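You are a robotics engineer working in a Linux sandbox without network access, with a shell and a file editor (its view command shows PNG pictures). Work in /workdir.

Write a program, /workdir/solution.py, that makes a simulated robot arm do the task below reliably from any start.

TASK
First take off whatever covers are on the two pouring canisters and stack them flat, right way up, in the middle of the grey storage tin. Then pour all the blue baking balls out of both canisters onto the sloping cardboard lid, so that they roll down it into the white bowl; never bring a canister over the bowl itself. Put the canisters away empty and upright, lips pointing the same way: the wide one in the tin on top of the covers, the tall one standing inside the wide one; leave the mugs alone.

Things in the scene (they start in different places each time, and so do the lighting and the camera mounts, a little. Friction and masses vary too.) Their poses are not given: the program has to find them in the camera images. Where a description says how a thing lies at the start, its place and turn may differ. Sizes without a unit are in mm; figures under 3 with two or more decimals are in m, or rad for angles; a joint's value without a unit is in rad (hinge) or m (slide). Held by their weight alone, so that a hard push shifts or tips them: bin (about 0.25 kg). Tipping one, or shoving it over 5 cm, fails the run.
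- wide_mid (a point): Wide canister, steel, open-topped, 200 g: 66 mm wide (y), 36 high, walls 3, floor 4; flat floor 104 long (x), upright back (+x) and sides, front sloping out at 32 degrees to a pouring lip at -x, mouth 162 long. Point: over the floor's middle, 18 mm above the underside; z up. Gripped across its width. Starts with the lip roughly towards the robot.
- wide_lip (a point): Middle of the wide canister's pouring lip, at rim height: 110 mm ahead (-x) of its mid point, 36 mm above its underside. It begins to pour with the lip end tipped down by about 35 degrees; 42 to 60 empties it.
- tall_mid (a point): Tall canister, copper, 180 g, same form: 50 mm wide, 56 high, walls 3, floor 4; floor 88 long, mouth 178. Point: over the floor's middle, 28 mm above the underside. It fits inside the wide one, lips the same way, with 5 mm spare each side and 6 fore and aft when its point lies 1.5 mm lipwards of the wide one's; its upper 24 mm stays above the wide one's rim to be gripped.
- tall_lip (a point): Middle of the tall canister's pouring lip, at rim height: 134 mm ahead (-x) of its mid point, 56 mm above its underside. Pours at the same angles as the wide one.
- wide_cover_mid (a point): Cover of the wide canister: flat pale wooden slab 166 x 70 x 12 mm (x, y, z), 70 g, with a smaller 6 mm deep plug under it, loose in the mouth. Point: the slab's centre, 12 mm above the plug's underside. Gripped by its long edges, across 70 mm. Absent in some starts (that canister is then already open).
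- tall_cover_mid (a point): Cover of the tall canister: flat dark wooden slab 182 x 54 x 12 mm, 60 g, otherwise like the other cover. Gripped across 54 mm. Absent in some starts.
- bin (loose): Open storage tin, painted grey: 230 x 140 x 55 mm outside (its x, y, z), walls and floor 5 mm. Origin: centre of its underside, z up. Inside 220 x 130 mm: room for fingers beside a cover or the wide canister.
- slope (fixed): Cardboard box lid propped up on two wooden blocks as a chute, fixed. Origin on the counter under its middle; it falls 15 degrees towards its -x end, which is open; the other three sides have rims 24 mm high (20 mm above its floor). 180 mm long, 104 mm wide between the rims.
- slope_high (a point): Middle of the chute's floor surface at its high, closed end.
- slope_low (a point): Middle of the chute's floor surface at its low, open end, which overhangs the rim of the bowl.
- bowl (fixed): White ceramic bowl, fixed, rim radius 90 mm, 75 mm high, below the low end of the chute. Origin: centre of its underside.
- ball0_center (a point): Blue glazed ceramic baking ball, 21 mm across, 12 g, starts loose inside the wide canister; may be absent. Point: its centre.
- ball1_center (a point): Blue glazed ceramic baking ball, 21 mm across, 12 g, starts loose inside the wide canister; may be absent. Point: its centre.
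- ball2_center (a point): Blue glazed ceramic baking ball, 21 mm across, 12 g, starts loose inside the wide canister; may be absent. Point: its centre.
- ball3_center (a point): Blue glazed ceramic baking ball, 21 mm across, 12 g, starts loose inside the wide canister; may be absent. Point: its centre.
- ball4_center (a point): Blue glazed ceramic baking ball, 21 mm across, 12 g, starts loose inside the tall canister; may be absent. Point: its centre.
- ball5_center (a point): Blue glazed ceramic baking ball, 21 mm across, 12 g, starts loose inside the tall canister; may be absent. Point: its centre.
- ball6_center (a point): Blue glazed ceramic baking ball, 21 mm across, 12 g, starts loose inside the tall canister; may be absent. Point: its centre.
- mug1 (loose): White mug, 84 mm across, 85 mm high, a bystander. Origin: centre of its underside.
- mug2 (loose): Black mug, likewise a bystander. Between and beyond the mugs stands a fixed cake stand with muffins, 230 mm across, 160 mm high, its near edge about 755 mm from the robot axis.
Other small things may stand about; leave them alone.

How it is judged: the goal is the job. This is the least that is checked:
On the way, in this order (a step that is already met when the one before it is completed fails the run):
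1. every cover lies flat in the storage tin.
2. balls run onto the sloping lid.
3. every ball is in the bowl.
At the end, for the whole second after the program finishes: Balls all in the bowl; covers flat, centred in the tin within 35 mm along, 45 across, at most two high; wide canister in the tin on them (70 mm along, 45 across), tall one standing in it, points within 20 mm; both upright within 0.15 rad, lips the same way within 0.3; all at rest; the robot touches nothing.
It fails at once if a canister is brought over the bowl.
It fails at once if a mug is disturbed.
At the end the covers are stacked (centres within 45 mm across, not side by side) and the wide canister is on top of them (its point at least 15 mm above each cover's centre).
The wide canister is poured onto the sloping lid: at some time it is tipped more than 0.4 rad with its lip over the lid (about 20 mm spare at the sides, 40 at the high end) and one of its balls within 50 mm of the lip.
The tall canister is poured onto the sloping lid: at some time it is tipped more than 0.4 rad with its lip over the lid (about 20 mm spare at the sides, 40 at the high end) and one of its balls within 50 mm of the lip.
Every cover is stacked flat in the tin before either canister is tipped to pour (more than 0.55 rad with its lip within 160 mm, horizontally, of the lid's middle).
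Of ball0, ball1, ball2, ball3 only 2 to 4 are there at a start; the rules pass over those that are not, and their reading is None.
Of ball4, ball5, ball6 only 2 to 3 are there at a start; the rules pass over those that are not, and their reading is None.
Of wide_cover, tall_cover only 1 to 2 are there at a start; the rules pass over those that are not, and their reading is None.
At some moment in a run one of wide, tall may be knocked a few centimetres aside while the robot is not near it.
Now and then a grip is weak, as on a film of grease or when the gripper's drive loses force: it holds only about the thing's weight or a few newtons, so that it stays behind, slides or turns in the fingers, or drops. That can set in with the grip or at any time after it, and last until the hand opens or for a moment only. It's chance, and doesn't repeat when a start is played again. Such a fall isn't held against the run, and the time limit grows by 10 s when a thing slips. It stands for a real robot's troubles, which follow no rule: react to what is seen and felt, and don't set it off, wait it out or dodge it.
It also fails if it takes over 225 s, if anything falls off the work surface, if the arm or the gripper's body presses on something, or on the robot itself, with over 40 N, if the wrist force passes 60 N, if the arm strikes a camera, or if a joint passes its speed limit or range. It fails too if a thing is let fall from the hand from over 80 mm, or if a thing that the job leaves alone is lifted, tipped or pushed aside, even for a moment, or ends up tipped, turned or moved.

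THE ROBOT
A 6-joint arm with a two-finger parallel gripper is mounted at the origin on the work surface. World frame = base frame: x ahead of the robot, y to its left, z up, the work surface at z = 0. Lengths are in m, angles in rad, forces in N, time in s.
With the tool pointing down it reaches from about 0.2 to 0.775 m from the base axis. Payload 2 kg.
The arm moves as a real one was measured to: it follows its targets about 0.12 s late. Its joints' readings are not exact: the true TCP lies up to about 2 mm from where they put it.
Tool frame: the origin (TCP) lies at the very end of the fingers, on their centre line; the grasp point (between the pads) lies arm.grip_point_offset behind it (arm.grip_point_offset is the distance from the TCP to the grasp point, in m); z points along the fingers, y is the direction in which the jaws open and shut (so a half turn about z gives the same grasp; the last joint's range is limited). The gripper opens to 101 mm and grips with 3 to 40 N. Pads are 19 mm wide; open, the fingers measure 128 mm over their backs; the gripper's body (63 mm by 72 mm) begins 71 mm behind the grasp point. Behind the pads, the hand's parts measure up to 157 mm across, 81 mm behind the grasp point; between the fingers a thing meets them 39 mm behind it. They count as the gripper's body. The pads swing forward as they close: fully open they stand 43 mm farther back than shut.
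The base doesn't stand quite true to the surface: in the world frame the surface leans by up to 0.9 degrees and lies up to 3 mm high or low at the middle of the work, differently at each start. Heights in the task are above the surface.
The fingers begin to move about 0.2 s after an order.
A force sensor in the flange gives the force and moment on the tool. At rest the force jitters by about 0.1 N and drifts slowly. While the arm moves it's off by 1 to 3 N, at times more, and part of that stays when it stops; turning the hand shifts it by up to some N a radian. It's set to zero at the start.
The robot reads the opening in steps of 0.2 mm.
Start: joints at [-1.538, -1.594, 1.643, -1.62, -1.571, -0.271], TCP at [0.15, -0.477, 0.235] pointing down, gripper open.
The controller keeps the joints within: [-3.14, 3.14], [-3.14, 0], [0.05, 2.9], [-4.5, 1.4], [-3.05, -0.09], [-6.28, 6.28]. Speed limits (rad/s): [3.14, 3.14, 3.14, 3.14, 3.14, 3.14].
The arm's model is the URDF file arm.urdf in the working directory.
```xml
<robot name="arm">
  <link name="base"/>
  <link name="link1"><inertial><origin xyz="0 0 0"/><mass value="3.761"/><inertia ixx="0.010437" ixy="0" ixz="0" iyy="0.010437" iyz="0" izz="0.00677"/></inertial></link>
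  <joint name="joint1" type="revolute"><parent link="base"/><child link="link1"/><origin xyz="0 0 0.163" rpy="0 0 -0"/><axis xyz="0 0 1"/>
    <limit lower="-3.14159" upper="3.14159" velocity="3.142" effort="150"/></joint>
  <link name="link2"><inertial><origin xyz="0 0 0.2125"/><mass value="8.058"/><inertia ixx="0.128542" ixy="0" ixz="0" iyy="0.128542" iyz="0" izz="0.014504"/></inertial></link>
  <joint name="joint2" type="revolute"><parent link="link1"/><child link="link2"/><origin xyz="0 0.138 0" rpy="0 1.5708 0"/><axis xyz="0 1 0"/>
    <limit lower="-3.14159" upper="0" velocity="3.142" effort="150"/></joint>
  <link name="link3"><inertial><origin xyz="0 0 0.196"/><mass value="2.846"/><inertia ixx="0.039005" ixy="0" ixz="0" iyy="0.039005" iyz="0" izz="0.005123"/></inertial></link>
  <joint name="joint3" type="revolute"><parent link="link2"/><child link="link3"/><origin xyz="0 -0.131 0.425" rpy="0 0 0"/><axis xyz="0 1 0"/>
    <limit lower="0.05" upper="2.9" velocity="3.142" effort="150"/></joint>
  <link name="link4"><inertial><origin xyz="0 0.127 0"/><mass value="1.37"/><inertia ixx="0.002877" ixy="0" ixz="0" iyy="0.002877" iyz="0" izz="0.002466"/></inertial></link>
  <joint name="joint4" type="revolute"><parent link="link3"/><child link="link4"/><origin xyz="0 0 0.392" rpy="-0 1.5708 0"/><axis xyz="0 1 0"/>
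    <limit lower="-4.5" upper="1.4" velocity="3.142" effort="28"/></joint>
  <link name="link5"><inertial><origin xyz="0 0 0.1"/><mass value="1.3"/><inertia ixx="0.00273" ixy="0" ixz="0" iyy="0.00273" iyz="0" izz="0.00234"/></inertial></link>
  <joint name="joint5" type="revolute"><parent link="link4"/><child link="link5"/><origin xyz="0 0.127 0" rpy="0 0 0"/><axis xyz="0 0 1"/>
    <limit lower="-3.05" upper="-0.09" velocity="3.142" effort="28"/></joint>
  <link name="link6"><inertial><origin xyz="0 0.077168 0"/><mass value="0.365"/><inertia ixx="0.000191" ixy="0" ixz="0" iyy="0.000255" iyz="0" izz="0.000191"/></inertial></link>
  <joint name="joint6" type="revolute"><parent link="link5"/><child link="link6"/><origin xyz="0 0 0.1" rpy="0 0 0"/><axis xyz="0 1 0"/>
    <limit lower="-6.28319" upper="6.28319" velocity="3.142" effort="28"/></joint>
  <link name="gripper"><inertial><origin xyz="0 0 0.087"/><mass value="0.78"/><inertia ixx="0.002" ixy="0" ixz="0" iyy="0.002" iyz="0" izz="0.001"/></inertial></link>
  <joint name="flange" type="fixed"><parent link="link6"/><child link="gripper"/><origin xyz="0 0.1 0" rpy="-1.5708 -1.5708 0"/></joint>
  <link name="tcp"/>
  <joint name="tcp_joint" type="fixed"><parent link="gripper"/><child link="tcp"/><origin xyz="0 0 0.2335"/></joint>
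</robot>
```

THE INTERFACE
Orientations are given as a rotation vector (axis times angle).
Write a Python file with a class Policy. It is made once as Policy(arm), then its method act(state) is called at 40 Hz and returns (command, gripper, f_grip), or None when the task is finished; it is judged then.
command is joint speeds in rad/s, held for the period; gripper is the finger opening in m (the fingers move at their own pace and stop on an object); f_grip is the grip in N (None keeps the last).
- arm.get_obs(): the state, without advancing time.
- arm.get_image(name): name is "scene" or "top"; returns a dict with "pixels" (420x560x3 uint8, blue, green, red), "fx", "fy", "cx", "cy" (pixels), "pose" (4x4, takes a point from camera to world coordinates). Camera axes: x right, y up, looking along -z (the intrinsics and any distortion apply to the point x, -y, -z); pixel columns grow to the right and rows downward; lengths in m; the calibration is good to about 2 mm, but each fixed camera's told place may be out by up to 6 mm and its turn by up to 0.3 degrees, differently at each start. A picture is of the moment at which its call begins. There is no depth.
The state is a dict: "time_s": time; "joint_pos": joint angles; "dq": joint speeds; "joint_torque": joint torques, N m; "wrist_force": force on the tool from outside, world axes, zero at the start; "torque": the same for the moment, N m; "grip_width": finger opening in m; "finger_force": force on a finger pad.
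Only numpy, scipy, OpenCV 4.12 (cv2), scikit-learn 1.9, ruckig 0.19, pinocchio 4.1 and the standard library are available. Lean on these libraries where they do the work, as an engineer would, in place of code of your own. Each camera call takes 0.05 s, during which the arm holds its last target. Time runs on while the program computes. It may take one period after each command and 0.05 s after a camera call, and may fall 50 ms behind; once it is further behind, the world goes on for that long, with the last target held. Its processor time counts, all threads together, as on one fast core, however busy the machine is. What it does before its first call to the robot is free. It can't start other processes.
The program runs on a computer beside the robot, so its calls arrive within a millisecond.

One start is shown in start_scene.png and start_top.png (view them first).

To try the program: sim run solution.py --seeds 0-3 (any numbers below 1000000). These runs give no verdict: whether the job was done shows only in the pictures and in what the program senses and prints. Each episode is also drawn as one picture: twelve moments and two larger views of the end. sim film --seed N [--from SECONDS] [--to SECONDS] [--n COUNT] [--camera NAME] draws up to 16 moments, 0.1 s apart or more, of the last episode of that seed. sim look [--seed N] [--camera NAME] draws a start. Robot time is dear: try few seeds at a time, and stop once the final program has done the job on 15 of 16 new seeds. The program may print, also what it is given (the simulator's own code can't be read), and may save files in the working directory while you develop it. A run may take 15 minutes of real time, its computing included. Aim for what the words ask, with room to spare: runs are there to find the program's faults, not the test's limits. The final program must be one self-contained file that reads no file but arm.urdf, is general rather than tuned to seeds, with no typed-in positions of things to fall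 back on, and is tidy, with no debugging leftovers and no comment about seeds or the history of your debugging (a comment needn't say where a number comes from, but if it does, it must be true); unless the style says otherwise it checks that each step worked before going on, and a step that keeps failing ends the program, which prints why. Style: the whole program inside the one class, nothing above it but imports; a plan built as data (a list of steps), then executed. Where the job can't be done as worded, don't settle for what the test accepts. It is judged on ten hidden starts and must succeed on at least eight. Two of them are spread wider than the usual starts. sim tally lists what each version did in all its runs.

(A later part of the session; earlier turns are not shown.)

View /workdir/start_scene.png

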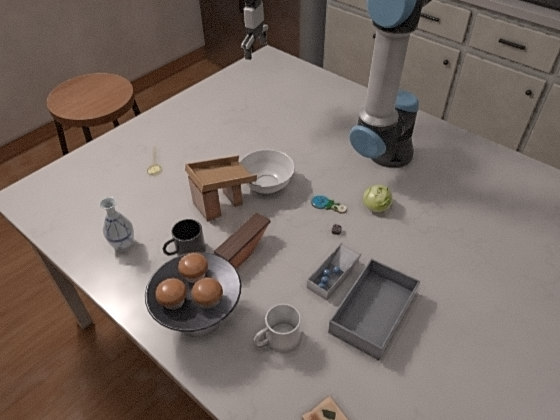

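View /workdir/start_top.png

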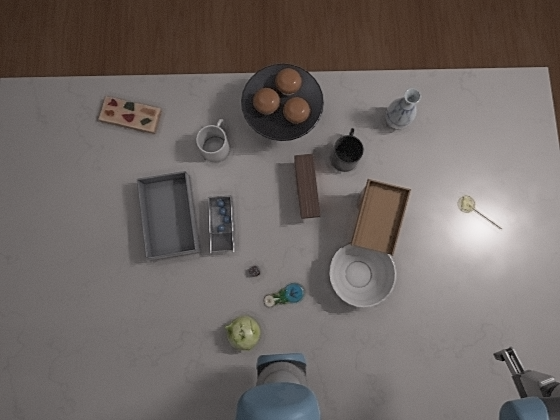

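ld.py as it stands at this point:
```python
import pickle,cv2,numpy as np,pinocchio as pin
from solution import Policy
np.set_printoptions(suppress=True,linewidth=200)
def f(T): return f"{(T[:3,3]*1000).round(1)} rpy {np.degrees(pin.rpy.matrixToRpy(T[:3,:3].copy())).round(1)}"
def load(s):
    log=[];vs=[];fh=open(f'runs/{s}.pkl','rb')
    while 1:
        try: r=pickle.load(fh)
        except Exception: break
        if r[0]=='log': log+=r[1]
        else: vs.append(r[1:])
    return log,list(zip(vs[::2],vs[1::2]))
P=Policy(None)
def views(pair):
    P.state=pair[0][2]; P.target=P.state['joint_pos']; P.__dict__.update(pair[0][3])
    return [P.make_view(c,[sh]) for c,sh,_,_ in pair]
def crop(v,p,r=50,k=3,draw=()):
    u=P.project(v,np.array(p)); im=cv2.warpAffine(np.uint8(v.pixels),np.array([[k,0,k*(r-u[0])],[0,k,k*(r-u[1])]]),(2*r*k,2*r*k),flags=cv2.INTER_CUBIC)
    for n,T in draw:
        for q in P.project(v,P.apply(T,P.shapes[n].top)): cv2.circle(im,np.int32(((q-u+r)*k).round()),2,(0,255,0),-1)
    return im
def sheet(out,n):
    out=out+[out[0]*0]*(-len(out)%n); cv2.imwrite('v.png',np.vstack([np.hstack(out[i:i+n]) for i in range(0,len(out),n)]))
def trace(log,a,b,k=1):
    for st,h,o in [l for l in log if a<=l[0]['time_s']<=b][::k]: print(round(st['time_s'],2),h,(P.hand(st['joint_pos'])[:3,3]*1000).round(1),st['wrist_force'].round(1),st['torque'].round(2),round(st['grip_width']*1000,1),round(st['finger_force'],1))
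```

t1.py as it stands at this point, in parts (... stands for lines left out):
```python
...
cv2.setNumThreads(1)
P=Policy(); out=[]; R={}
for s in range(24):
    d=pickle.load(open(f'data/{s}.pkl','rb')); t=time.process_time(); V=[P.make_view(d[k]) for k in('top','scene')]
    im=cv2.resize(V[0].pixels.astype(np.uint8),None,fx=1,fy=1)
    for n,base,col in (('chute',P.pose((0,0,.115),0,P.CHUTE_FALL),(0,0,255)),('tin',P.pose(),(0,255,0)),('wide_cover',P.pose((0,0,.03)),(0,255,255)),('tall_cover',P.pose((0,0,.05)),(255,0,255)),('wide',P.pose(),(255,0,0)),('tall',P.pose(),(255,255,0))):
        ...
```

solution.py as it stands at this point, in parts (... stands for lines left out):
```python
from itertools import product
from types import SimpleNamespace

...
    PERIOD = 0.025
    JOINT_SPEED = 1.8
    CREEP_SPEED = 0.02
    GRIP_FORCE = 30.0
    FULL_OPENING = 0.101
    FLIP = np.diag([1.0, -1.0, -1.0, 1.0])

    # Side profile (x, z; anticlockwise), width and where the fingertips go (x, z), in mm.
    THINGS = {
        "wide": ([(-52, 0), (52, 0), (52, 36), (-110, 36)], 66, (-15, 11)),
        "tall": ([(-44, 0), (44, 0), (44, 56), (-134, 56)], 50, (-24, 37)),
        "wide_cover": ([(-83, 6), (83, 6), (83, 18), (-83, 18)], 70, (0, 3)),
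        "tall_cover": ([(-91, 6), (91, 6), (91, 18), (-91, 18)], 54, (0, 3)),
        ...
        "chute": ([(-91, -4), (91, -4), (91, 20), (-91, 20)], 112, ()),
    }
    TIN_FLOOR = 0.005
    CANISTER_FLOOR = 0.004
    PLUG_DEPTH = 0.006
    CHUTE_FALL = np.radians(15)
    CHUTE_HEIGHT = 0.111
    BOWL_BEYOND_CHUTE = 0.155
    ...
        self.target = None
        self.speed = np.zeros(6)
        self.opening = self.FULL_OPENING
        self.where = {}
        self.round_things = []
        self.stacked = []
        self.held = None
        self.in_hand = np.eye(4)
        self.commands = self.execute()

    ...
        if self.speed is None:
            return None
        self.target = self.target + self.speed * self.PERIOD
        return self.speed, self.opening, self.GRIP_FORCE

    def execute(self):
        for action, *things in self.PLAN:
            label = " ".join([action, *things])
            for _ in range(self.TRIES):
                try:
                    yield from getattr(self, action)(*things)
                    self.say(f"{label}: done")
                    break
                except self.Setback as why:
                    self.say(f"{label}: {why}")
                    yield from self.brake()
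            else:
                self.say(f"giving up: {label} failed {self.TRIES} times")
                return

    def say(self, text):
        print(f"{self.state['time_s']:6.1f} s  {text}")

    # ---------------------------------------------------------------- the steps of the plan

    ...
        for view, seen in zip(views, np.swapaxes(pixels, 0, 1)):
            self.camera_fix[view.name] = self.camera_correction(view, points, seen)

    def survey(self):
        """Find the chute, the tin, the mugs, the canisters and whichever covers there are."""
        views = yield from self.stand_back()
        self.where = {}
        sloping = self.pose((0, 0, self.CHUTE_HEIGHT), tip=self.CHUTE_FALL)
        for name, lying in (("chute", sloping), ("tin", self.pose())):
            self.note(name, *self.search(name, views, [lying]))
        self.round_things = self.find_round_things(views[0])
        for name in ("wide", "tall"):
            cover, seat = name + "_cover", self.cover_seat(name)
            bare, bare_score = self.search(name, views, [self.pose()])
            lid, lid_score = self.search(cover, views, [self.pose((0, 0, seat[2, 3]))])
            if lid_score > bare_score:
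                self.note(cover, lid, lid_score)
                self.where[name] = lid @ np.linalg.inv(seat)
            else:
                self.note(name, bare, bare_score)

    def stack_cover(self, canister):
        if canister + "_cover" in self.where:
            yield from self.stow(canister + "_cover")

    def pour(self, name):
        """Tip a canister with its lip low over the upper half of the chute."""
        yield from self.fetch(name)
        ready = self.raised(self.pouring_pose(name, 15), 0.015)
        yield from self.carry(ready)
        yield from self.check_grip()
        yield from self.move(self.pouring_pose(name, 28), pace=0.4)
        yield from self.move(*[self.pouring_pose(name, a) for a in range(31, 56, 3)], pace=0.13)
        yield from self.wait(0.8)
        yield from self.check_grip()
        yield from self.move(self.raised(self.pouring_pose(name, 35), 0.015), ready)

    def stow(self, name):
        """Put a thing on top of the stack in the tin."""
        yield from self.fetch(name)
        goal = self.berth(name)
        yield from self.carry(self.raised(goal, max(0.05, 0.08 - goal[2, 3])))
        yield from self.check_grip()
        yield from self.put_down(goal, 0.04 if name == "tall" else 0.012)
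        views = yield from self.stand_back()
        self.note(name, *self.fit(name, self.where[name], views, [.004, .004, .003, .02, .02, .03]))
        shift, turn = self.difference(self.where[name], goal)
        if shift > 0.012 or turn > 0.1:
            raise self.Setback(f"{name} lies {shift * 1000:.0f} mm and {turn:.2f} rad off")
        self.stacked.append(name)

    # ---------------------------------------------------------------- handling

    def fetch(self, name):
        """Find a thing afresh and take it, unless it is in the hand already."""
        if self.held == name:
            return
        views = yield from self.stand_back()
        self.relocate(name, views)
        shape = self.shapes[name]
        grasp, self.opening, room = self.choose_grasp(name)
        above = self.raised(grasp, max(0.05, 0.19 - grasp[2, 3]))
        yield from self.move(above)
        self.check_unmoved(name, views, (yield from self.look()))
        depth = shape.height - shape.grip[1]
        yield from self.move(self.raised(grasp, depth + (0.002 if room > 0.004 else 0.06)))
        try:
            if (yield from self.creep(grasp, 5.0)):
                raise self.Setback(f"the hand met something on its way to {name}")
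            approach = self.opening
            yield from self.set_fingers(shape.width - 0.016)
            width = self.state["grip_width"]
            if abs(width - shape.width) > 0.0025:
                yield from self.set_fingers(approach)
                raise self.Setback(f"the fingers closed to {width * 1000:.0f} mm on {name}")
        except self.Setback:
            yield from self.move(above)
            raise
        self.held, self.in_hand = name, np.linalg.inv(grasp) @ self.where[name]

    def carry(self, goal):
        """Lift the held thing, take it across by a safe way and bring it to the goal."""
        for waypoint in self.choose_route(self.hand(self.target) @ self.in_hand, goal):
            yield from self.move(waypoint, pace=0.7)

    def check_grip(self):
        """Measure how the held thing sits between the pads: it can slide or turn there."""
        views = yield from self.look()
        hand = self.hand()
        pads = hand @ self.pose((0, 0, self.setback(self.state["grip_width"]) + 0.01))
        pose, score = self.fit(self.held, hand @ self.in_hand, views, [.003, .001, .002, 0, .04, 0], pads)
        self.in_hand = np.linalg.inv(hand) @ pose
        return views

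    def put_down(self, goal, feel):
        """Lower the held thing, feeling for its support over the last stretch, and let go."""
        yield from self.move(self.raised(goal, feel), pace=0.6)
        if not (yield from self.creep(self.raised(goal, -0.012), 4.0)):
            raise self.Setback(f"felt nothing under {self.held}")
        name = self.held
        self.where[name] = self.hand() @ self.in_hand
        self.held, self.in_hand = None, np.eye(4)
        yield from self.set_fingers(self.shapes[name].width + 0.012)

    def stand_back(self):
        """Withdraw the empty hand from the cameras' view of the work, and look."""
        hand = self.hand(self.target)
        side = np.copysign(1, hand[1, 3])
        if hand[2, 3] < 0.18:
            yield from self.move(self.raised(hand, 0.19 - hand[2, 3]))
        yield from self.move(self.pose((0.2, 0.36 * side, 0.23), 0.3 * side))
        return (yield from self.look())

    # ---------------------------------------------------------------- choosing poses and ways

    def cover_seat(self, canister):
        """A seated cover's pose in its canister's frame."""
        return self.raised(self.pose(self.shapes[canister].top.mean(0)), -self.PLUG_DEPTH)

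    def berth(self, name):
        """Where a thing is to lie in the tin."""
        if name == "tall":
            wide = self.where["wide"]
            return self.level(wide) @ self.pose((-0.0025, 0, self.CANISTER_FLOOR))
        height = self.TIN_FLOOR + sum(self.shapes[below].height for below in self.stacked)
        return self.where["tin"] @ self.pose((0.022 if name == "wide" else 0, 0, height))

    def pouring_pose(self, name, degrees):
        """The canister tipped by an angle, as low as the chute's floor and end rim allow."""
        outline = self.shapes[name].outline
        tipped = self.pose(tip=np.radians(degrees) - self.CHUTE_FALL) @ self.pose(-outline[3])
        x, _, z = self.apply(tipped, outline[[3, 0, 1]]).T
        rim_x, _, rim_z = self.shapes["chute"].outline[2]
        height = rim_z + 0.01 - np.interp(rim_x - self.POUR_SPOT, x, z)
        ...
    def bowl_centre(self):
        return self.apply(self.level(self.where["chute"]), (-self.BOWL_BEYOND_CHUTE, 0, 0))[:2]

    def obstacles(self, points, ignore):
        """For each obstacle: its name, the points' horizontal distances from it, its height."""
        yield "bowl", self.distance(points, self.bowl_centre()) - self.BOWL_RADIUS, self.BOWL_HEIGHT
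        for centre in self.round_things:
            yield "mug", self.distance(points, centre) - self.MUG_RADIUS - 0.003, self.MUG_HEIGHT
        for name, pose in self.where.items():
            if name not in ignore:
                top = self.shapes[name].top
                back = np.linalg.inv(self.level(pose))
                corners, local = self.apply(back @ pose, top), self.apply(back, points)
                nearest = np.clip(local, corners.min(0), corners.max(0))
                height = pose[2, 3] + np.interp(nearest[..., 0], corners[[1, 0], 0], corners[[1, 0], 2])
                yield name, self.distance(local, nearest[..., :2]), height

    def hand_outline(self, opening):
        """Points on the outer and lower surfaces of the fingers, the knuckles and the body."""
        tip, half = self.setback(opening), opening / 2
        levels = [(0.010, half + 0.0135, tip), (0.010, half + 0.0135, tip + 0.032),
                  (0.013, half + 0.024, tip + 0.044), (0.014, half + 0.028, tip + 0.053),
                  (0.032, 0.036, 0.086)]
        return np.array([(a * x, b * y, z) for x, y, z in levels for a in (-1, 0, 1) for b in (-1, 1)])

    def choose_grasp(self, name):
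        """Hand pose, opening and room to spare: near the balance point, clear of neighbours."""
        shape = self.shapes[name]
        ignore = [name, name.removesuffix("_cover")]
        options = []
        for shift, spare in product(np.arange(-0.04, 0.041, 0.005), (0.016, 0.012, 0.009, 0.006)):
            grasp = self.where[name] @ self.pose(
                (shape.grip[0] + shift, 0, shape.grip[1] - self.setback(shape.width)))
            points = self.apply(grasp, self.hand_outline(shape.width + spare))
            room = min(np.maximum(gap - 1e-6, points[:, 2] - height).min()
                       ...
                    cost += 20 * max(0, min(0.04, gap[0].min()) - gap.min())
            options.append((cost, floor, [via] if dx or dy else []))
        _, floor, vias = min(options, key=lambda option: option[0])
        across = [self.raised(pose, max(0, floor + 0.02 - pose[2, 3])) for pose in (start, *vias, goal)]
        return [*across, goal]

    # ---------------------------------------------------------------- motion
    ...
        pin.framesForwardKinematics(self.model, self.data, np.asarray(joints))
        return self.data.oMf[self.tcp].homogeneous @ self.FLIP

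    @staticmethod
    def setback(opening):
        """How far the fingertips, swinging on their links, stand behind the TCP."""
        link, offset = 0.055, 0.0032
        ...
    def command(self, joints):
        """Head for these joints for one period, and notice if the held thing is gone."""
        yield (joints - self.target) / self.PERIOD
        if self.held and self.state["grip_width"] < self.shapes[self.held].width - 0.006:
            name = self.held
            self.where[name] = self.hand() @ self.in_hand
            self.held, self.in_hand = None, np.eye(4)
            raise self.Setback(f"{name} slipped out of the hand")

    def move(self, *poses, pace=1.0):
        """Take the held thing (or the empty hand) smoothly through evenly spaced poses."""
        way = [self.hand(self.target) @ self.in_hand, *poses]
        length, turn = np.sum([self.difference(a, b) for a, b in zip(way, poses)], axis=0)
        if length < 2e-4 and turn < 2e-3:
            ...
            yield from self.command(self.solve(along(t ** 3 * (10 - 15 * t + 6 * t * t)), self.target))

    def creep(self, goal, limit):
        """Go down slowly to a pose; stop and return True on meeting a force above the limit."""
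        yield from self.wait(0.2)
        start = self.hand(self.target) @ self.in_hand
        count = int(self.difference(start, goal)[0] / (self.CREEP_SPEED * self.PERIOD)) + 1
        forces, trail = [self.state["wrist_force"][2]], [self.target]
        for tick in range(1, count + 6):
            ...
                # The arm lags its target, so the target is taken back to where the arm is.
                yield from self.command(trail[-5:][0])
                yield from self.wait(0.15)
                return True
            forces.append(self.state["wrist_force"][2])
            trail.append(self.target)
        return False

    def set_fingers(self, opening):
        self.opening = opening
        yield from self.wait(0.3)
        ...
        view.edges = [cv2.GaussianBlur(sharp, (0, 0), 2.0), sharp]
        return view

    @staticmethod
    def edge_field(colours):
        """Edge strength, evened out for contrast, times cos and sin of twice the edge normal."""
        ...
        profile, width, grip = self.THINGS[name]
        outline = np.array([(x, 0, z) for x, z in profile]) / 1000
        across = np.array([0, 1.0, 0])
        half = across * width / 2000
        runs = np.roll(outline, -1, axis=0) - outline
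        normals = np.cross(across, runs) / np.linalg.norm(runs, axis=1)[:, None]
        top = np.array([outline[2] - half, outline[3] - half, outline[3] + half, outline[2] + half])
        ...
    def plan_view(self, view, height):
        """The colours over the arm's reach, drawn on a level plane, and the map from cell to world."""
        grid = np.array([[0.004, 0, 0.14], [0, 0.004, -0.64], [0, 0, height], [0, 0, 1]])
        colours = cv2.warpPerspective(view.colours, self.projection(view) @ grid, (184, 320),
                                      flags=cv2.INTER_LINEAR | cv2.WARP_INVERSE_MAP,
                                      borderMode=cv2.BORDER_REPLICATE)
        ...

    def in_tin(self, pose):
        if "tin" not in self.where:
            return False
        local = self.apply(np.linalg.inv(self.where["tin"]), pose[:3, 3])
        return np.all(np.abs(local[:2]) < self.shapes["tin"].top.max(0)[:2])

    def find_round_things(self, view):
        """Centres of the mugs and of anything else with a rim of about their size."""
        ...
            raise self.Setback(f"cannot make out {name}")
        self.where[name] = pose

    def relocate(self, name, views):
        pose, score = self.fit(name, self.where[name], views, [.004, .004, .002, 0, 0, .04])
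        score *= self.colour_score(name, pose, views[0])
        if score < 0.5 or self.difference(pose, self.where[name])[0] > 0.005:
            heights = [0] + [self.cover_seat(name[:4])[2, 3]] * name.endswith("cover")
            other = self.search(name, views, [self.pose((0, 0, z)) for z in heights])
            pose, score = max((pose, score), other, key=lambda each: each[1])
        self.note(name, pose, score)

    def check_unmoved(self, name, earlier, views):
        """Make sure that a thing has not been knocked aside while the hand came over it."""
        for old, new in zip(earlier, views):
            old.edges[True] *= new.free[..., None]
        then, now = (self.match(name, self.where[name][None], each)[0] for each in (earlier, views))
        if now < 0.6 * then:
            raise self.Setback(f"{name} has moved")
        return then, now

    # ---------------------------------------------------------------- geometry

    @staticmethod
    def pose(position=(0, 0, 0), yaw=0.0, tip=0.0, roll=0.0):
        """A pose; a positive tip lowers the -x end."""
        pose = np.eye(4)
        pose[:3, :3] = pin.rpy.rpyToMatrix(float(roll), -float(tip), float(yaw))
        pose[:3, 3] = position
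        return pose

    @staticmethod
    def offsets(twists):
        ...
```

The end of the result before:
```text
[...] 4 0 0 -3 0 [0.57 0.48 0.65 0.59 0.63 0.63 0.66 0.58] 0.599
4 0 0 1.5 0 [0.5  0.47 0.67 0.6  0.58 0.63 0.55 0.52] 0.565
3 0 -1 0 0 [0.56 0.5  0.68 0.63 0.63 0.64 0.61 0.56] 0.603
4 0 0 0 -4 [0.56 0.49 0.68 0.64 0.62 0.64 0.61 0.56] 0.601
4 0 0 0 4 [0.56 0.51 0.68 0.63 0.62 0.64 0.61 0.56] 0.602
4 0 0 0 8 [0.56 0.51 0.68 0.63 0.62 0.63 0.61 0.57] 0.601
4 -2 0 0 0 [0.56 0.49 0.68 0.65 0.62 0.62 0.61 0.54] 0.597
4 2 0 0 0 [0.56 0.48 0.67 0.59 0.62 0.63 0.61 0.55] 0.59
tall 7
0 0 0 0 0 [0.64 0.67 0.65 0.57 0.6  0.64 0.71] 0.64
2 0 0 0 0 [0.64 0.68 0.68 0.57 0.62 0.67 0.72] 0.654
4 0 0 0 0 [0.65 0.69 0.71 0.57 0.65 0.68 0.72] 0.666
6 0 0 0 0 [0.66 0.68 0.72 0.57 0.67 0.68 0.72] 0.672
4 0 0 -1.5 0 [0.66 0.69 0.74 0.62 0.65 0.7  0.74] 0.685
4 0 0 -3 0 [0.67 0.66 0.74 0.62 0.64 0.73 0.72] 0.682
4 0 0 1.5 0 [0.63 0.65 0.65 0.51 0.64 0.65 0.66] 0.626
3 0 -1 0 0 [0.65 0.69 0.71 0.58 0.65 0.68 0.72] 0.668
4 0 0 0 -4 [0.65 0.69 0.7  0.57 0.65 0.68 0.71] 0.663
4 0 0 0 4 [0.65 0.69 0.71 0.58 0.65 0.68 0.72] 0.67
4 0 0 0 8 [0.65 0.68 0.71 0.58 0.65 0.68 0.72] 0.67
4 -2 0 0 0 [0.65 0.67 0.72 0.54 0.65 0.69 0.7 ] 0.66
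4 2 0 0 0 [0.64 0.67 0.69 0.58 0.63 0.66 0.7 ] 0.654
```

```bash
cd /workdir; cat > ed.py <<'E'
import re
s=open('solution.py').read()
def rep(a,b):
    global s
    assert s.count(a)==1,(s.count(a),a); s=s.replace(a,b)
def method(name,new):
    global s
    m=re.search(r'(    @staticmethod\n)?    def '+name+r'\(.*?\n\n(?=    (def |@|# ---))',s,re.S); assert m,name
    s=s[:m.start()]+(new.strip('\n')+'\n\n' if new else '')+s[m.end():]
def save(): open('solution.py','w').write(s)
E
cat > e1.py <<'E'
from ed import *
rep("from itertools","from collections import Counter\nfrom itertools")
rep("TRIES = 4","TRIES = 5")
rep("(-110, 36)], 66, (-15, 11)","(-105, 36)], 66, (-15, 10)")
rep("(-134, 56)]","(-129, 56)]")
rep("    # Side profile (x, z; anticlockwise), width","    # Side profile as the cameras see it (x, z; anticlockwise), width")
rep("    CANISTER_FLOOR = 0.004\n","    CANISTERS = (\"wide\", \"tall\")\n    CANISTER_FLOOR, CANISTER_WALL = 0.004, 0.003\n")
rep("    PLUG_DEPTH = 0.006\n","    COVER_SEATS = {\"wide\": (-0.029, 0, 0.030), \"tall\": (-0.045, 0, 0.050)}\n")
rep("    POUR_SPOT","    STAND_RADIUS, STAND_PLATE, STAND_HEIGHT = 0.115, 0.11, 0.16\n    POUR_SPOT")
rep("    GRIP_FORCE = 30.0\n","    GRIP_FORCE, FULL_FORCE = 30.0, 40.0\n")
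rep("        self.stacked = []\n        self.held = None\n","        self.home = {}\n        self.done = set()\n        self.blocked = Counter()\n        self.held = None\n        self.empty_width = 0.0\n")
rep("        return self.speed, self.opening, self.GRIP_FORCE\n","""        if not self.held:
            self.force = self.GRIP_FORCE
        elif state["finger_force"] < 0.7 * self.GRIP_FORCE:
            self.force = self.FULL_FORCE
        return self.speed, self.opening, self.force
""")
rep("        self.where = {}\n        self.round","        self.force = self.GRIP_FORCE\n        self.where = {}\n        self.round")
method("execute",'''
    def execute(self):
        """Keep doing the first step of the plan that is not done."""
        failures = Counter()
        while step := next((step for step in self.PLAN if step not in self.done), None):
            label = " ".join(step)
            try:
                yield from getattr(self, step[0])(*step[1:])
                self.done.add(step)
                self.say(f"{label}: done")
            except self.Setback as why:
                self.say(f"{label}: {why}")
                yield from self.brake()
                failures[step] += 1
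                if failures[step] == self.TRIES:
                    self.say(f"giving up: {label} failed {self.TRIES} times")
                    return
''')
method("survey",'''
    def survey(self):
        """Find the chute, the tin, the bystanders, the canisters and whichever covers there are."""
        views = yield from self.stand_back()
        self.where = {}
        sloping = self.pose((0, 0, self.CHUTE_HEIGHT), tip=self.CHUTE_FALL)
        for name, lying in (("chute", sloping), ("tin", self.pose())):
            self.note(name, *self.search(name, views, lying))
        mugs = self.find_rings(views[0], self.MUG_RADIUS, self.MUG_HEIGHT, 6)
        stands = self.find_rings(views[0], self.STAND_RADIUS, self.STAND_PLATE, 1)
        self.round_things = ([(centre, self.MUG_RADIUS, self.MUG_HEIGHT) for centre in mugs]
                             + [(centre, self.STAND_RADIUS, self.STAND_HEIGHT) for centre in stands])
        for name in self.CANISTERS:
            cover, seat = name + "_cover", self.pose(self.COVER_SEATS[name])
            bare, bare_score = self.search(name, views, self.pose())
            covered, covered_score = self.search(cover, views, seat)
            if covered_score > bare_score:
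                self.note(cover, covered, covered_score)
                self.where[name] = covered @ np.linalg.inv(seat)
            else:
                self.note(name, bare, bare_score)
        self.home = dict(self.where)
''')
method("pour",'''
    def pour(self, name):
        """Tip a canister with its lip low over the upper half of the chute."""
        yield from self.fetch(name)
        ready = self.raised(self.pouring_pose(name, 15), 0.015)
        yield from self.carry(ready)
        firm = yield from self.check_grip()
        for angles, pace, pause in (([28], 0.4, 0), (range(31, 56, 3), 0.13, 0.8)):
            if firm:
                yield from self.move(*[self.pouring_pose(name, angle) for angle in angles], pace=pace)
                yield from self.wait(pause)
                firm = yield from self.check_grip()
        if not firm:
            yield from self.move(self.raised(self.carried(), 0.03))
            yield from self.set_aside()
            raise self.Setback(f"{name} shifted in the fingers")
        yield from self.move(self.raised(self.pouring_pose(name, 35), 0.015), ready)
''')
method("stow",'''
    def stow(self, name):
        """Put a thing on top of the stack in the tin."""
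        yield from self.fetch(name)
        goal = self.berth(name)
        above = self.raised(goal, max(0.05, 0.08 - goal[2, 3]))
        yield from self.carry(above)
        if not (yield from self.lower(goal, 0.04 if name == "tall" else 0.012)) and name in self.CANISTERS:
            yield from self.set_aside()
            raise self.Setback(f"{name} met something on its way into the tin")
        yield from self.let_go()
        self.relocate(name, (yield from self.stand_back()))
        if not self.is_stowed(name):
            raise self.Setback(f"{name} does not lie where it should")
''')
method("fetch",'''
    def fetch(self, name):
        """Find a thing afresh and take it, unless it is in the hand already."""
        if self.held == name:
            return
        views = yield from self.stand_back()
        self.review(name, views)
        grasp = self.grasp_across(name, self.where[name])
        hemmed_in = name in self.CANISTERS and (grasp.room < 0.002 or self.blocked[name] >= 2)
        if hemmed_in:
            grasp = self.grasp_by_wall(name)
        yield from self.reach_over(grasp)
        self.check_unmoved(name, views, (yield from self.look()))
        yield from self.take(name, grasp)
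        if hemmed_in or (name == "tall" and self.in_tin(self.where[name])):
            yield from self.set_aside()
            raise self.Setback(f"{name} had to be moved into the open first")

    def reach_over(self, grasp):
        self.opening = grasp.opening
        near = grasp.pose @ self.pose((0, 0, grasp.depth))
        yield from self.move(self.raised(near, max(0.07, 0.19 - near[2, 3])))

    def take(self, name, grasp):
        """Come down from over a thing, feeling the way wherever it is tight, and grip it."""
        above = self.carried()
        feel = grasp.depth + (0.003 if grasp.room > 0.005 else 0.06)
        yield from self.move(grasp.pose @ self.pose((0, 0, feel)))
        short = yield from self.creep(grasp.pose, 5.0)
        problem = f"the hand met something on its way to {name}"
        if short < 0.4 * grasp.depth:
            yield from self.set_fingers(max(0, grasp.width - 0.016))
            width = self.state["grip_width"]
            if abs(width - grasp.width) < 0.0025:
                self.held, self.in_hand = name, np.linalg.inv(self.carried()) @ self.where[name]
                self.empty_width = max(width - 0.006, width / 3)
                self.blocked[name] = 0
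                return
            problem = f"the fingers closed to {width * 1000:.0f} mm on {name}"
            yield from self.set_fingers(grasp.opening)
        self.blocked[name] += 1
        yield from self.move(above)
        raise self.Setback(problem)
''')
method("carry",'''
    def carry(self, goal):
        """Lift the held thing, take it across by a safe way and bring it to the goal."""
        yield from self.move(self.eased_out(self.carried()), pace=0.3)
        for waypoint in self.choose_route(self.carried(), goal):
            yield from self.move(waypoint, pace=0.7)
''')
method("check_grip",'''
    def check_grip(self):
        """Measure how the held thing sits between the pads; False if it has slid or turned much."""
        views = yield from self.look()
        hand = self.hand()
        pads = hand @ self.pose((0, 0, self.setback(self.state["grip_width"]) + 0.01))
        believed = hand @ self.in_hand
        pose, score = self.fit(self.held, believed, views, [.002, .001, .001, 0, .005, 0], pads)
        for tip in (0,) if score > 0.55 else np.arange(-0.9, 1, 0.3):
            guess = pads @ self.pose(tip=tip) @ np.linalg.inv(pads) @ believed
            slipped, slipped_score = self.fit(self.held, guess, views, [.006, .001, .006, 0, .12, 0], pads)
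            if slipped_score - 0.07 > score:
                pose, score = slipped, slipped_score - 0.07
        # Sideways the pads place the thing better than the cameras can.
        sideways = self.in_hand[1, 3]
        self.in_hand = np.linalg.inv(hand) @ pose
        self.in_hand[1, 3] = sideways
        shift, turn = self.difference(believed, pose)
        return shift < 0.012 and turn < 0.17
''')
method("put_down",'''
    def lower(self, goal, feel):
        """Bring the held thing down, feeling for its support; False if it is stopped early."""
        above = self.carried()
        for _ in range(2):
            firm = yield from self.check_grip()
            yield from self.move(above, pace=0.6)
            if firm:
                break
        yield from self.move(self.raised(goal, feel), pace=0.6)
        return (yield from self.creep(self.raised(goal, -0.008), 4.0)) < 0.018

    def let_go(self):
        self.forget_held()
        yield from self.set_fingers(self.state["grip_width"] + 0.012)

    def forget_held(self):
        self.where[self.held] = self.hand() @ self.in_hand
        self.held, self.in_hand = None, np.eye(4)

    def set_aside(self):
        """Stand the held canister about where it started, with room for a new grip."""
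        name = self.held
        spots = [self.home[name] @ self.pose((0, y, 0)) for y in (0, -0.015, 0.015, -0.03, 0.03, -0.05, 0.05)]
        spot = max(spots, key=lambda spot: min(0.008, self.grasp_across(name, spot, [0]).room,
                                               self.room_around(name, spot)))
        yield from self.carry(self.raised(spot, 0.07))
        yield from self.lower(spot, 0.02)
        yield from self.let_go()
''')
rep("        hand = self.hand(self.target)\n        side","        hand = self.carried()\n        side")
rep("""        if hand[2, 3] < 0.18:
            yield from self.move(self.raised(hand, 0.19 - hand[2, 3]))
""","""        yield from self.move(self.raised(hand, max(0, 0.19 - hand[2, 3])))
""")
rep("way = [self.hand(self.target) @ self.in_hand, *poses]","way = [self.carried(), *poses]")
method("cover_seat","")
method("berth",'''
    def berth(self, name):
        """Where a thing is to lie in the tin."""
        if name == "tall":
            return self.level(self.where["wide"]) @ self.pose((-0.0025, 0, self.CANISTER_FLOOR))
        order = ["wide_cover", "tall_cover", "wide"]
        below = [self.shapes[cover].height for cover in order[:order.index(name)] if cover in self.where]
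        return self.where["tin"] @ self.pose((0.022 if name == "wide" else 0, 0, self.TIN_FLOOR + sum(below)))

    def is_stowed(self, name):
        error = np.abs(self.twist(np.eye(4), np.linalg.inv(self.berth(name)) @ self.where[name]))
        return np.all(error < (0.012, 0.012, 0.009, 0.1, 0.1, 0.15))
''')
method("obstacles",'''
    def obstacles(self, points, ignore):
        """For each obstacle: its name, the points' signed horizontal distances from it, its height."""
        yield "bowl", self.distance(points, self.bowl_centre()) - self.BOWL_RADIUS, self.BOWL_HEIGHT
        for centre, radius, height in self.round_things:
            yield "bystander", self.distance(points, centre) - radius - 0.004, height
        for name, pose in self.where.items():
            if name not in ignore:
                back = np.linalg.inv(self.level(pose))
                corners, local = self.apply(back @ pose, self.shapes[name].top), self.apply(back, points)
                beyond = np.maximum(corners.min(0) - local, local - corners.max(0))[..., :2]
                gap = np.linalg.norm(np.maximum(beyond, 0), axis=-1) + np.minimum(beyond.max(-1), 0)
                if name == "tin":  # only its walls are in the way
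                    gap = np.abs(gap + 0.0025) - 0.0025
                yield name, gap, pose[2, 3] + np.interp(local[..., 0], corners[[1, 0], 0], corners[[1, 0], 2])

    def room(self, points, name):
        """The least clearance of some points from everything but a thing and its canister."""
        return min(np.maximum(gap, points[:, 2] - height).min()
                   for _, gap, height in self.obstacles(points, [name, name.removesuffix("_cover")]))

    def room_around(self, name, pose):
        points = self.shapes[name].edges[:, 0]
        return self.room(self.apply(pose, points[points[:, 2] > 0.9 * points[:, 2].max()]), name)
''')
method("hand_outline",'''
    def make_grasp(self, name, pose, tips, width, spare):
        """A grip of a given width with the fingertips' middle at a point of the thing."""
        hand = pose @ self.pose(tips) @ self.pose((0, 0, -self.setback(width)))
        tip, half = self.setback(width + spare), (width + spare) / 2
        # Corners of the fingertips along their way in, of the knuckles and of the gripper's body.
        corners = [(0.010, y, tip) for y in np.linspace(width / 2 + 0.003, half + 0.0135, 6)]
        corners += [(0.013, half + 0.024, tip + 0.044), (0.014, half + 0.028, tip + 0.053), (0.032, 0.036, 0.086)]
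        outline = [(a * x, b * y, z) for x, y, z in corners for a in (-1, 0, 1) for b in (-1, 1)]
        room = self.room(self.apply(hand, outline), name)
        shape = self.shapes[name]
        lever, shallower = abs(tips[0] - shape.grip[0]), tips[2] - shape.grip[1]
        merit = min(room, spare / 2) + 0.1 * min(room, 0.01) - 0.08 * lever - 0.3 * shallower
        return SimpleNamespace(pose=hand, width=width, opening=width + spare, depth=shape.height - tips[2],
                               room=room, merit=merit)
''')
method("choose_grasp",'''
    def grasp_across(self, name, pose, shifts=np.linspace(-0.04, 0.04, 9)):
        """The best grip across a thing's width: near its balance point and clear of its neighbours."""
        shape = self.shapes[name]
        x, z = shape.grip
        grasps = []
        for rise, spare, shift in product((0, 0.006), (0.016, 0.011, 0.007), sorted(shifts, key=abs)):
            grasps.append(self.make_grasp(name, pose, (x + shift, 0, z + rise), shape.width, spare))
            if grasps[0].room > 0.008:
                break
        return max(grasps, key=lambda grasp: grasp.merit)

    def grasp_by_wall(self, name):
        """A pinch on the freer side wall, for a canister that stands too close to something."""
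        shape = self.shapes[name]
        wall = (shape.width - self.CANISTER_WALL) / 2
        height = max(shape.grip[1], 0.026)  # above the balls
        grasps = [self.make_grasp(name, self.where[name], (shape.grip[0] + shift, y, height), self.CANISTER_WALL, 0.012)
                  for shift, y in product((0, -0.02, 0.02, -0.04, 0.04), (-wall, wall))]
        return max(grasps, key=lambda grasp: (grasp.merit, grasp.room))

    def eased_out(self, pose):
        """A pose close by from which the held thing can rise without scraping a neighbour."""
        if self.room_around(self.held, pose) > 0.005 or self.held not in self.CANISTERS:
            return pose
        shifts = [(reach * np.cos(angle), reach * np.sin(angle), 0.003)
                  for reach in (0, 0.008, 0.016, 0.03, 0.045) for angle in np.arange(12) * np.pi / 6]
        return self.pose(max(shifts, key=lambda shift: min(0.007, self.room_around(self.held, self.pose(shift) @ pose))
                             - 0.1 * np.linalg.norm(shift))) @ pose
''')
rep("""        across = [self.raised(pose, max(0, floor + 0.02 - pose[2, 3])) for pose in (start, *vias, goal)]
""","""        across = [self.raised(pose, max(0, floor + 0.018 - self.apply(pose, body)[:, 2].min()))
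                  for pose in (start, *vias, goal)]
""")
rep("""    @staticmethod
    def setback""",'''    def carried(self):
        """The commanded pose of the held thing, or of the hand if it is empty."""
        return self.hand(self.target) @ self.in_hand

    @staticmethod
    def setback''')
rep("""self.shapes[self.held].width - 0.006:
            name = self.held
            self.where[name] = self.hand() @ self.in_hand
            self.held, self.in_hand = None, np.eye(4)
""","""self.empty_width:
            name = self.held
            self.forget_held()
""")
rep('''"""Go down slowly to a pose; stop and return True on meeting a force above the limit."""''','''"""Go down slowly to a pose, or until a force is met; return the distance left."""''')
rep("        start = self.hand(self.target) @ self.in_hand\n","        start = self.carried()\n")
rep("                return True\n","                break\n")
rep("        return False\n\n    def set_f","        return self.difference(self.carried(), goal)[0]\n\n    def set_f")
rep("        half = across * width / 2000\n","        inset = 1 if name in self.CANISTERS else 0  # a thin rim shows as one line\n        half = across * (width / 2 - inset) / 1000\n")
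method("search",'''
    def search(self, name, views, lying):
        """Best pose and score of a thing that lies in a given way anywhere outside the tin."""
        guesses = [guess for guess in self.candidates(name, views[0], lying) if not self.in_tin(guess)]
        return self.best_fit(name, guesses[:3], views, [.004, .004, .004, 0, 0, .04])

    def search_fallen(self, name, views):
        """Best pose and score of a thing that may lie aslant or on top of something."""
        eye, guesses = views[0].pose[:3, 3], []
        for guess in self.candidates(name, views[0], self.pose((0, 0, 0.03)))[:3]:
            ray = eye - self.apply(guess, self.shapes[name].top.mean(0))
            guesses += [self.pose(ray / ray[2] * rise) @ guess for rise in (-0.02, 0.005, 0.03, 0.06, 0.1)]
        pose, _ = self.best_fit(name, guesses, views, [.007, .007, .012, .2, .2, .08])
        return self.best_fit(name, [pose, pose], views, [.003, .003, .005, .1, .05, .03])

    def best_fit(self, name, guesses, views, spread):
        """The best of several fits by edges and colour, trying a canister's lip at either end."""
        if name in self.CANISTERS:
            turned = self.pose((2 * self.shapes[name].top[:, 0].mean(), 0, 0), np.pi)
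            guesses = guesses + [guess @ turned for guess in guesses]
        fits = [self.fit(name, guess, views, spread) for guess in guesses]
        scored = [(pose, score * self.colour_score(name, pose, views[0])) for pose, score in fits]
        return max(scored, key=lambda each: each[1] + 0.015 * np.sign(each[0][0, 0]), default=(None, 0))
''')
method("find_round_things",'''
    def find_rings(self, view, radius, height, most):
        """Centres of round rims of about a given radius, which must show edges all the way round."""
        colours, grid = self.plan_view(view, height)
        y, x = np.mgrid[-32:33, -32:33] * grid[0, 0]
        angle, field, scores = 2 * np.arctan2(y, x), self.edge_field(colours), []
        for quarter in range(4):
            arcs = np.exp(-((np.hypot(x, y) - radius + 0.002) / 0.003) ** 2) * (np.cos(angle - quarter * np.pi / 2) > 0.7)
            scores.append(sum(cv2.filter2D(layer, -1, wave(angle) * arcs / arcs.sum())
                              for layer, wave in zip(field, (np.cos, np.sin))))
        return [grid @ (col, row, 1) for score, col, row in self.peaks(np.min(scores, axis=0), most, 15) if score > 0.25]
''')
rep("(184, 320)","(224, 320)")
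method("relocate",'''
    def relocate(self, name, views):
        """Find a thing again: where it was, else flat on the counter, else fallen anyhow."""
        last = self.level(self.where[name])
        pose, score = self.fit(name, last, views, [.004, .004, .003, 0, 0, .04])
        score *= self.colour_score(name, pose, views[0])
        if score < 0.5 or self.difference(pose, last)[0] > 0.006:
            pose, score = max((pose, score), self.search(name, views, self.pose()), key=lambda each: each[1])
        aslant = [self.best_fit(name, [pose], views, [.004, .004, .006, .12, .08, .04])]
        if score < 0.5:
            aslant.append(self.search_fallen(name, views))
        for other, other_score in aslant:
            if other_score - 0.06 > score:
                pose, score = other, other_score - 0.06
        self.note(name, pose, score)

    def review(self, wanted, views):
        """Bring the scene up to date before taking a thing: a canister may have been knocked."""
        self.note("tin", *self.fit("tin", self.where["tin"], views, [.006, .006, 0, 0, 0, .04]))
        self.relocate(wanted, views)
        for name in self.CANISTERS:
            covered = name + "_cover" in self.where and ("stack_cover", name) not in self.done
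            if name != wanted and not covered and not self.in_tin(self.where[wanted]):
                self.relocate(name, views)
                if ("stow", name) in self.done and not self.is_stowed(name):
                    self.done.remove(("stow", name))
                    raise self.Setback(f"{name} has been knocked out of its place in the tin")
''')
rep("        return then, now\n","")
save()
E
python3 e1.py; python3 - <<'E'
s=open('devtail.py').read(); s=s[:s.index("    def choose_grasp")]+'''    def search_fallen(s,n,*a,**k):
        r=super().search_fallen(n,*a,**k); s.dbg('  fallen',n,_f(r[0]),round(float(r[1]),2)); return r
    def take(s,n,g):
        s.dbg('grasp',n,_f(np.linalg.inv(s.where[n])@g.pose),round(g.opening,4),round(g.room,4)); yield from super().take(n,g)
    def check_grip(s,*a):
        r=yield from super().check_grip(*a); s.dbg('inhand',s.held,_f(np.linalg.inv(s.in_hand))); return r
    def lower(s,goal,*a):
        r=yield from super().lower(goal,*a); s.dbg('put',s.held,_f(np.linalg.inv(goal)@s.carried()),'goal',_f(goal)); return r
'''
open('devtail.py','w').write(s)
E
cat > t4.py <<'E'
from ld import *
op=P.peaks
def pk(*a):
    r=list(op(*a)); P.last=r; return r
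P.peaks=pk
P.state=dict(joint_pos=np.array([-1.538,-1.594,1.643,-1.62,-1.571,-.271]),grip_width=.1)
for s in range(24):
    d=pickle.load(open(f'data/{s}.pkl','rb')); V=[P.make_view(k,d[k][:2]) for k in d]
    P.find_rings(V[0],.042,.085,9); a=' '.join(f"{sc:.2f}@{140+4*c},{4*r-640}" for sc,c,r in P.last)
    b=[]
    for h in (.08,.1,.12,.14): P.find_rings(V[0],.115,h,1); sc,c,r=P.last[0]; b.append(f"{sc:.2f}")
    print(s,a,'|',*b,140+4*c,4*r-640)
    if s==1:
        for uv in([(416,103),(97,196)],):
            X=cv2.triangulatePoints(P.projection(V[0]),P.projection(V[1]),np.array(uv[0],float),np.array(uv[1],float)); print('vase',(X[:3]/X[3]).T)
for s in range(4):
    log,vs=load(s)
    for p in vs[7:]:
        V=views(p)
        if P.hand()[0,3]<.25 and p[0][2]['time_s']>30:
            w=cv2.GaussianBlur(V[0].colours[...,1]+V[0].colours[...,2],(0,0),1.2); r=[]
            for n in('wide','tall'):
                sh=P.shapes[n]; L=sh.outline[1,0]-.012; g=np.array([(x,y,.018) for x in np.linspace(-L-.01,L,20) for y in np.linspace(-1,1,7)*(sh.width/2-.012)])
                T,sc=P.fit(n,P.where[n],V,[.003,.003,.002,0,0,.02])
                if sc>.45: r.append((n,bool(P.in_tin(T)),round(float(cv2.remap(w,np.float32(P.project(V[0],P.apply(T,g)))[None],None,1).min()),2)))
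            print(s,round(p[0][2]['time_s']),r)
E
OMP_NUM_THREADS=1 python3 t4.py
```

```text
0 0.90@868,84 0.82@824,4 0.79@776,-200 0.70@912,4 0.61@252,100 0.58@724,168 0.28@848,364 0.26@748,-112 0.22@876,476 | 0.61 0.80 0.92 0.89 840 28
1 0.86@756,-180 0.80@892,72 0.78@960,8 0.77@872,-16 0.68@244,108 0.37@768,220 0.30@812,-328 0.26@832,372 0.26@552,-128 | 0.67 0.74 0.77 0.68 872 20
vase [[ 0.84923003 -0.3531436   0.15211016]]
2 0.88@868,92 0.78@872,4 0.74@948,48 0.72@756,-156 0.60@724,180 0.30@848,368 0.28@720,280 0.24@756,-48 0.22@880,480 | 0.62 0.71 0.86 0.87 860 44
3 0.85@876,28 0.81@748,-128 0.73@908,-60 0.69@964,8 0.68@248,96 0.67@796,168 0.34@372,256 0.28@848,364 0.27@736,-24 | 0.60 0.84 0.91 0.88 884 -4
4 0.84@904,20 0.74@888,-68 0.71@972,-44 0.69@776,-200 0.63@244,100 0.61@788,132 0.29@768,-96 0.27@868,468 0.27@832,360 | 0.75 0.82 0.90 0.72 884 -28
5 0.82@924,44 0.77@840,80 0.76@752,-212 0.76@852,-8 0.65@716,212 0.64@248,100 0.43@792,-144 0.35@372,352 0.34@752,280 | 0.61 0.76 0.86 0.84 836 36
6 0.79@880,20 0.78@792,-192 0.69@928,-56 0.68@760,148 0.67@968,24 0.67@248,96 0.41@840,-352 0.28@844,364 0.24@684,224 | 0.65 0.70 0.72 0.75 888 -4
7 0.92@756,-196 0.89@860,44 0.77@868,-44 0.76@944,4 0.68@248,96 0.56@760,212 0.34@732,308 0.34@724,-96 0.28@464,-8 | 0.62 0.69 0.84 0.89 852 -4
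8 0.90@860,-44 0.85@740,-212 0.84@936,4 0.70@940,-84 0.67@252,100 0.51@784,220 0.34@708,-104 0.29@868,472 0.26@224,160 | 0.66 0.85 0.93 0.77 876 -32
9 0.86@768,-180 0.80@856,28 0.79@944,40 0.74@908,-44 0.62@256,104 0.59@784,220 0.34@320,284 0.33@784,-100 0.26@876,472 | 0.71 0.77 0.81 0.66 872 4
10 0.84@724,-192 0.77@828,8 0.76@916,16 0.76@880,-68 0.63@252,100 0.57@768,192 0.30@624,240 0.28@848,364 0.28@876,472 | 0.64 0.83 0.90 0.80 840 -12
11 0.88@708,-184 0.79@880,20 0.75@964,-8 0.70@900,-68 0.63@240,100 0.55@768,204 0.29@716,-88 0.28@860,476 0.24@836,364 | 0.68 0.85 0.90 0.79 880 -16
12 0.95@656,-232 0.81@976,-20 0.80@920,48 0.77@892,-40 0.67@248,108 0.50@756,180 0.36@368,264 0.30@376,-192 0.28@836,368 | 0.60 0.77 0.90 0.88 896 0
13 0.82@884,76 0.82@876,-16 0.81@760,-176 0.71@960,24 0.68@252,104 0.47@724,196 0.35@784,-104 0.29@740,256 0.28@844,368 | 0.59 0.78 0.90 0.82 872 32
14 0.88@732,-176 0.86@908,32 0.85@836,-24 0.75@920,-56 0.71@248,104 0.56@732,208 0.31@764,272 0.31@292,308 0.30@836,372 | 0.55 0.71 0.87 0.74 856 -8
15 0.86@772,-156 0.79@900,-4 0.75@956,-72 0.68@988,12 0.62@248,104 0.55@764,172 0.35@336,-268 0.29@836,368 0.24@840,-352 | 0.58 0.52 0.82 0.79 908 -16
16 0.95@720,-216 0.87@820,-16 0.83@892,40 0.79@900,-52 0.59@248,96 0.58@788,156 0.43@328,284 0.32@764,-156 0.31@568,224 | 0.56 0.83 0.92 0.80 840 -8
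17 0.84@820,92 0.73@836,4 0.73@908,56 0.67@780,-136 0.67@244,104 0.46@780,212 0.31@588,208 0.29@836,372 0.24@744,-68 | 0.56 0.77 0.95 0.84 820 48
18 0.85@948,72 0.78@896,-4 0.75@988,-8 0.73@724,-200 0.61@800,248 0.37@336,252 0.28@764,-112 0.27@548,296 0.23@548,-364 | 0.53 0.57 0.82 0.80 908 24
19 0.86@776,-192 0.83@932,36 0.79@880,-36 0.72@968,-52 0.64@252,104 0.61@772,152 0.28@764,-116 0.26@840,372 0.25@844,-344 | 0.67 0.76 0.86 0.85 888 -16
20 0.84@852,-4 0.79@884,-92 0.79@940,-16 0.69@248,96 0.69@780,-144 0.61@804,144 0.34@520,-116 0.32@780,236 0.29@840,364 | 0.57 0.71 0.73 0.74 856 -32
21 0.81@872,44 0.80@836,-40 0.72@772,-180 0.68@788,176 0.64@252,108 0.64@928,-28 0.29@416,-160 0.28@764,256 0.28@540,380 | 0.55 0.69 0.83 0.69 844 0
22 0.76@752,-148 0.68@916,-48 0.64@248,100 0.63@908,40 0.60@988,0 0.54@756,168 0.46@836,-356 0.35@500,-12 0.35@296,292 | 0.49 0.63 0.75 0.74 896 -4
23 0.82@732,-168 0.82@864,28 0.76@920,-44 0.74@956,40 0.66@776,156 0.66@248,96 0.31@740,228 0.28@844,364 0.24@656,284 | 0.58 0.74 0.81 0.86 876 8
0 38 [('wide', False, -0.59), ('tall', False, -0.19)]
0 39 [('wide', False, -0.59), ('tall', False, -0.18)]
0 42 [('tall', False, -0.19)]
0 65 [('wide', True, -0.19), ('tall', False, -0.17)]
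0 66 [('wide', True, -0.18), ('tall', False, -0.17)]
0 89 [('wide', True, 0.2), ('tall', True, 0.82)]
1 37 [('wide', False, -0.66)]
1 38 [('wide', False, -0.65)]
1 64 [('wide', True, -0.12)]
1 65 [('wide', True, -0.12)]
1 88 [('tall', True, 0.94)]
2 37 [('wide', False, -0.67), ('tall', False, -0.17)]
2 38 [('wide', False, -0.67), ('tall', False, -0.17)]
2 62 [('wide', True, -0.14)]
2 63 [('wide', True, -0.15)]
2 72 [('wide', True, -0.15), ('tall', False, -0.06)]
2 81 [('wide', True, -0.14), ('tall', False, -0.07)]
2 90 [('wide', True, -0.15), ('tall', False, -0.06)]
3 48 [('wide', True, -0.05)]
3 48 [('wide', True, -0.05)]
3 72 [('tall', True, 0.75)]
```

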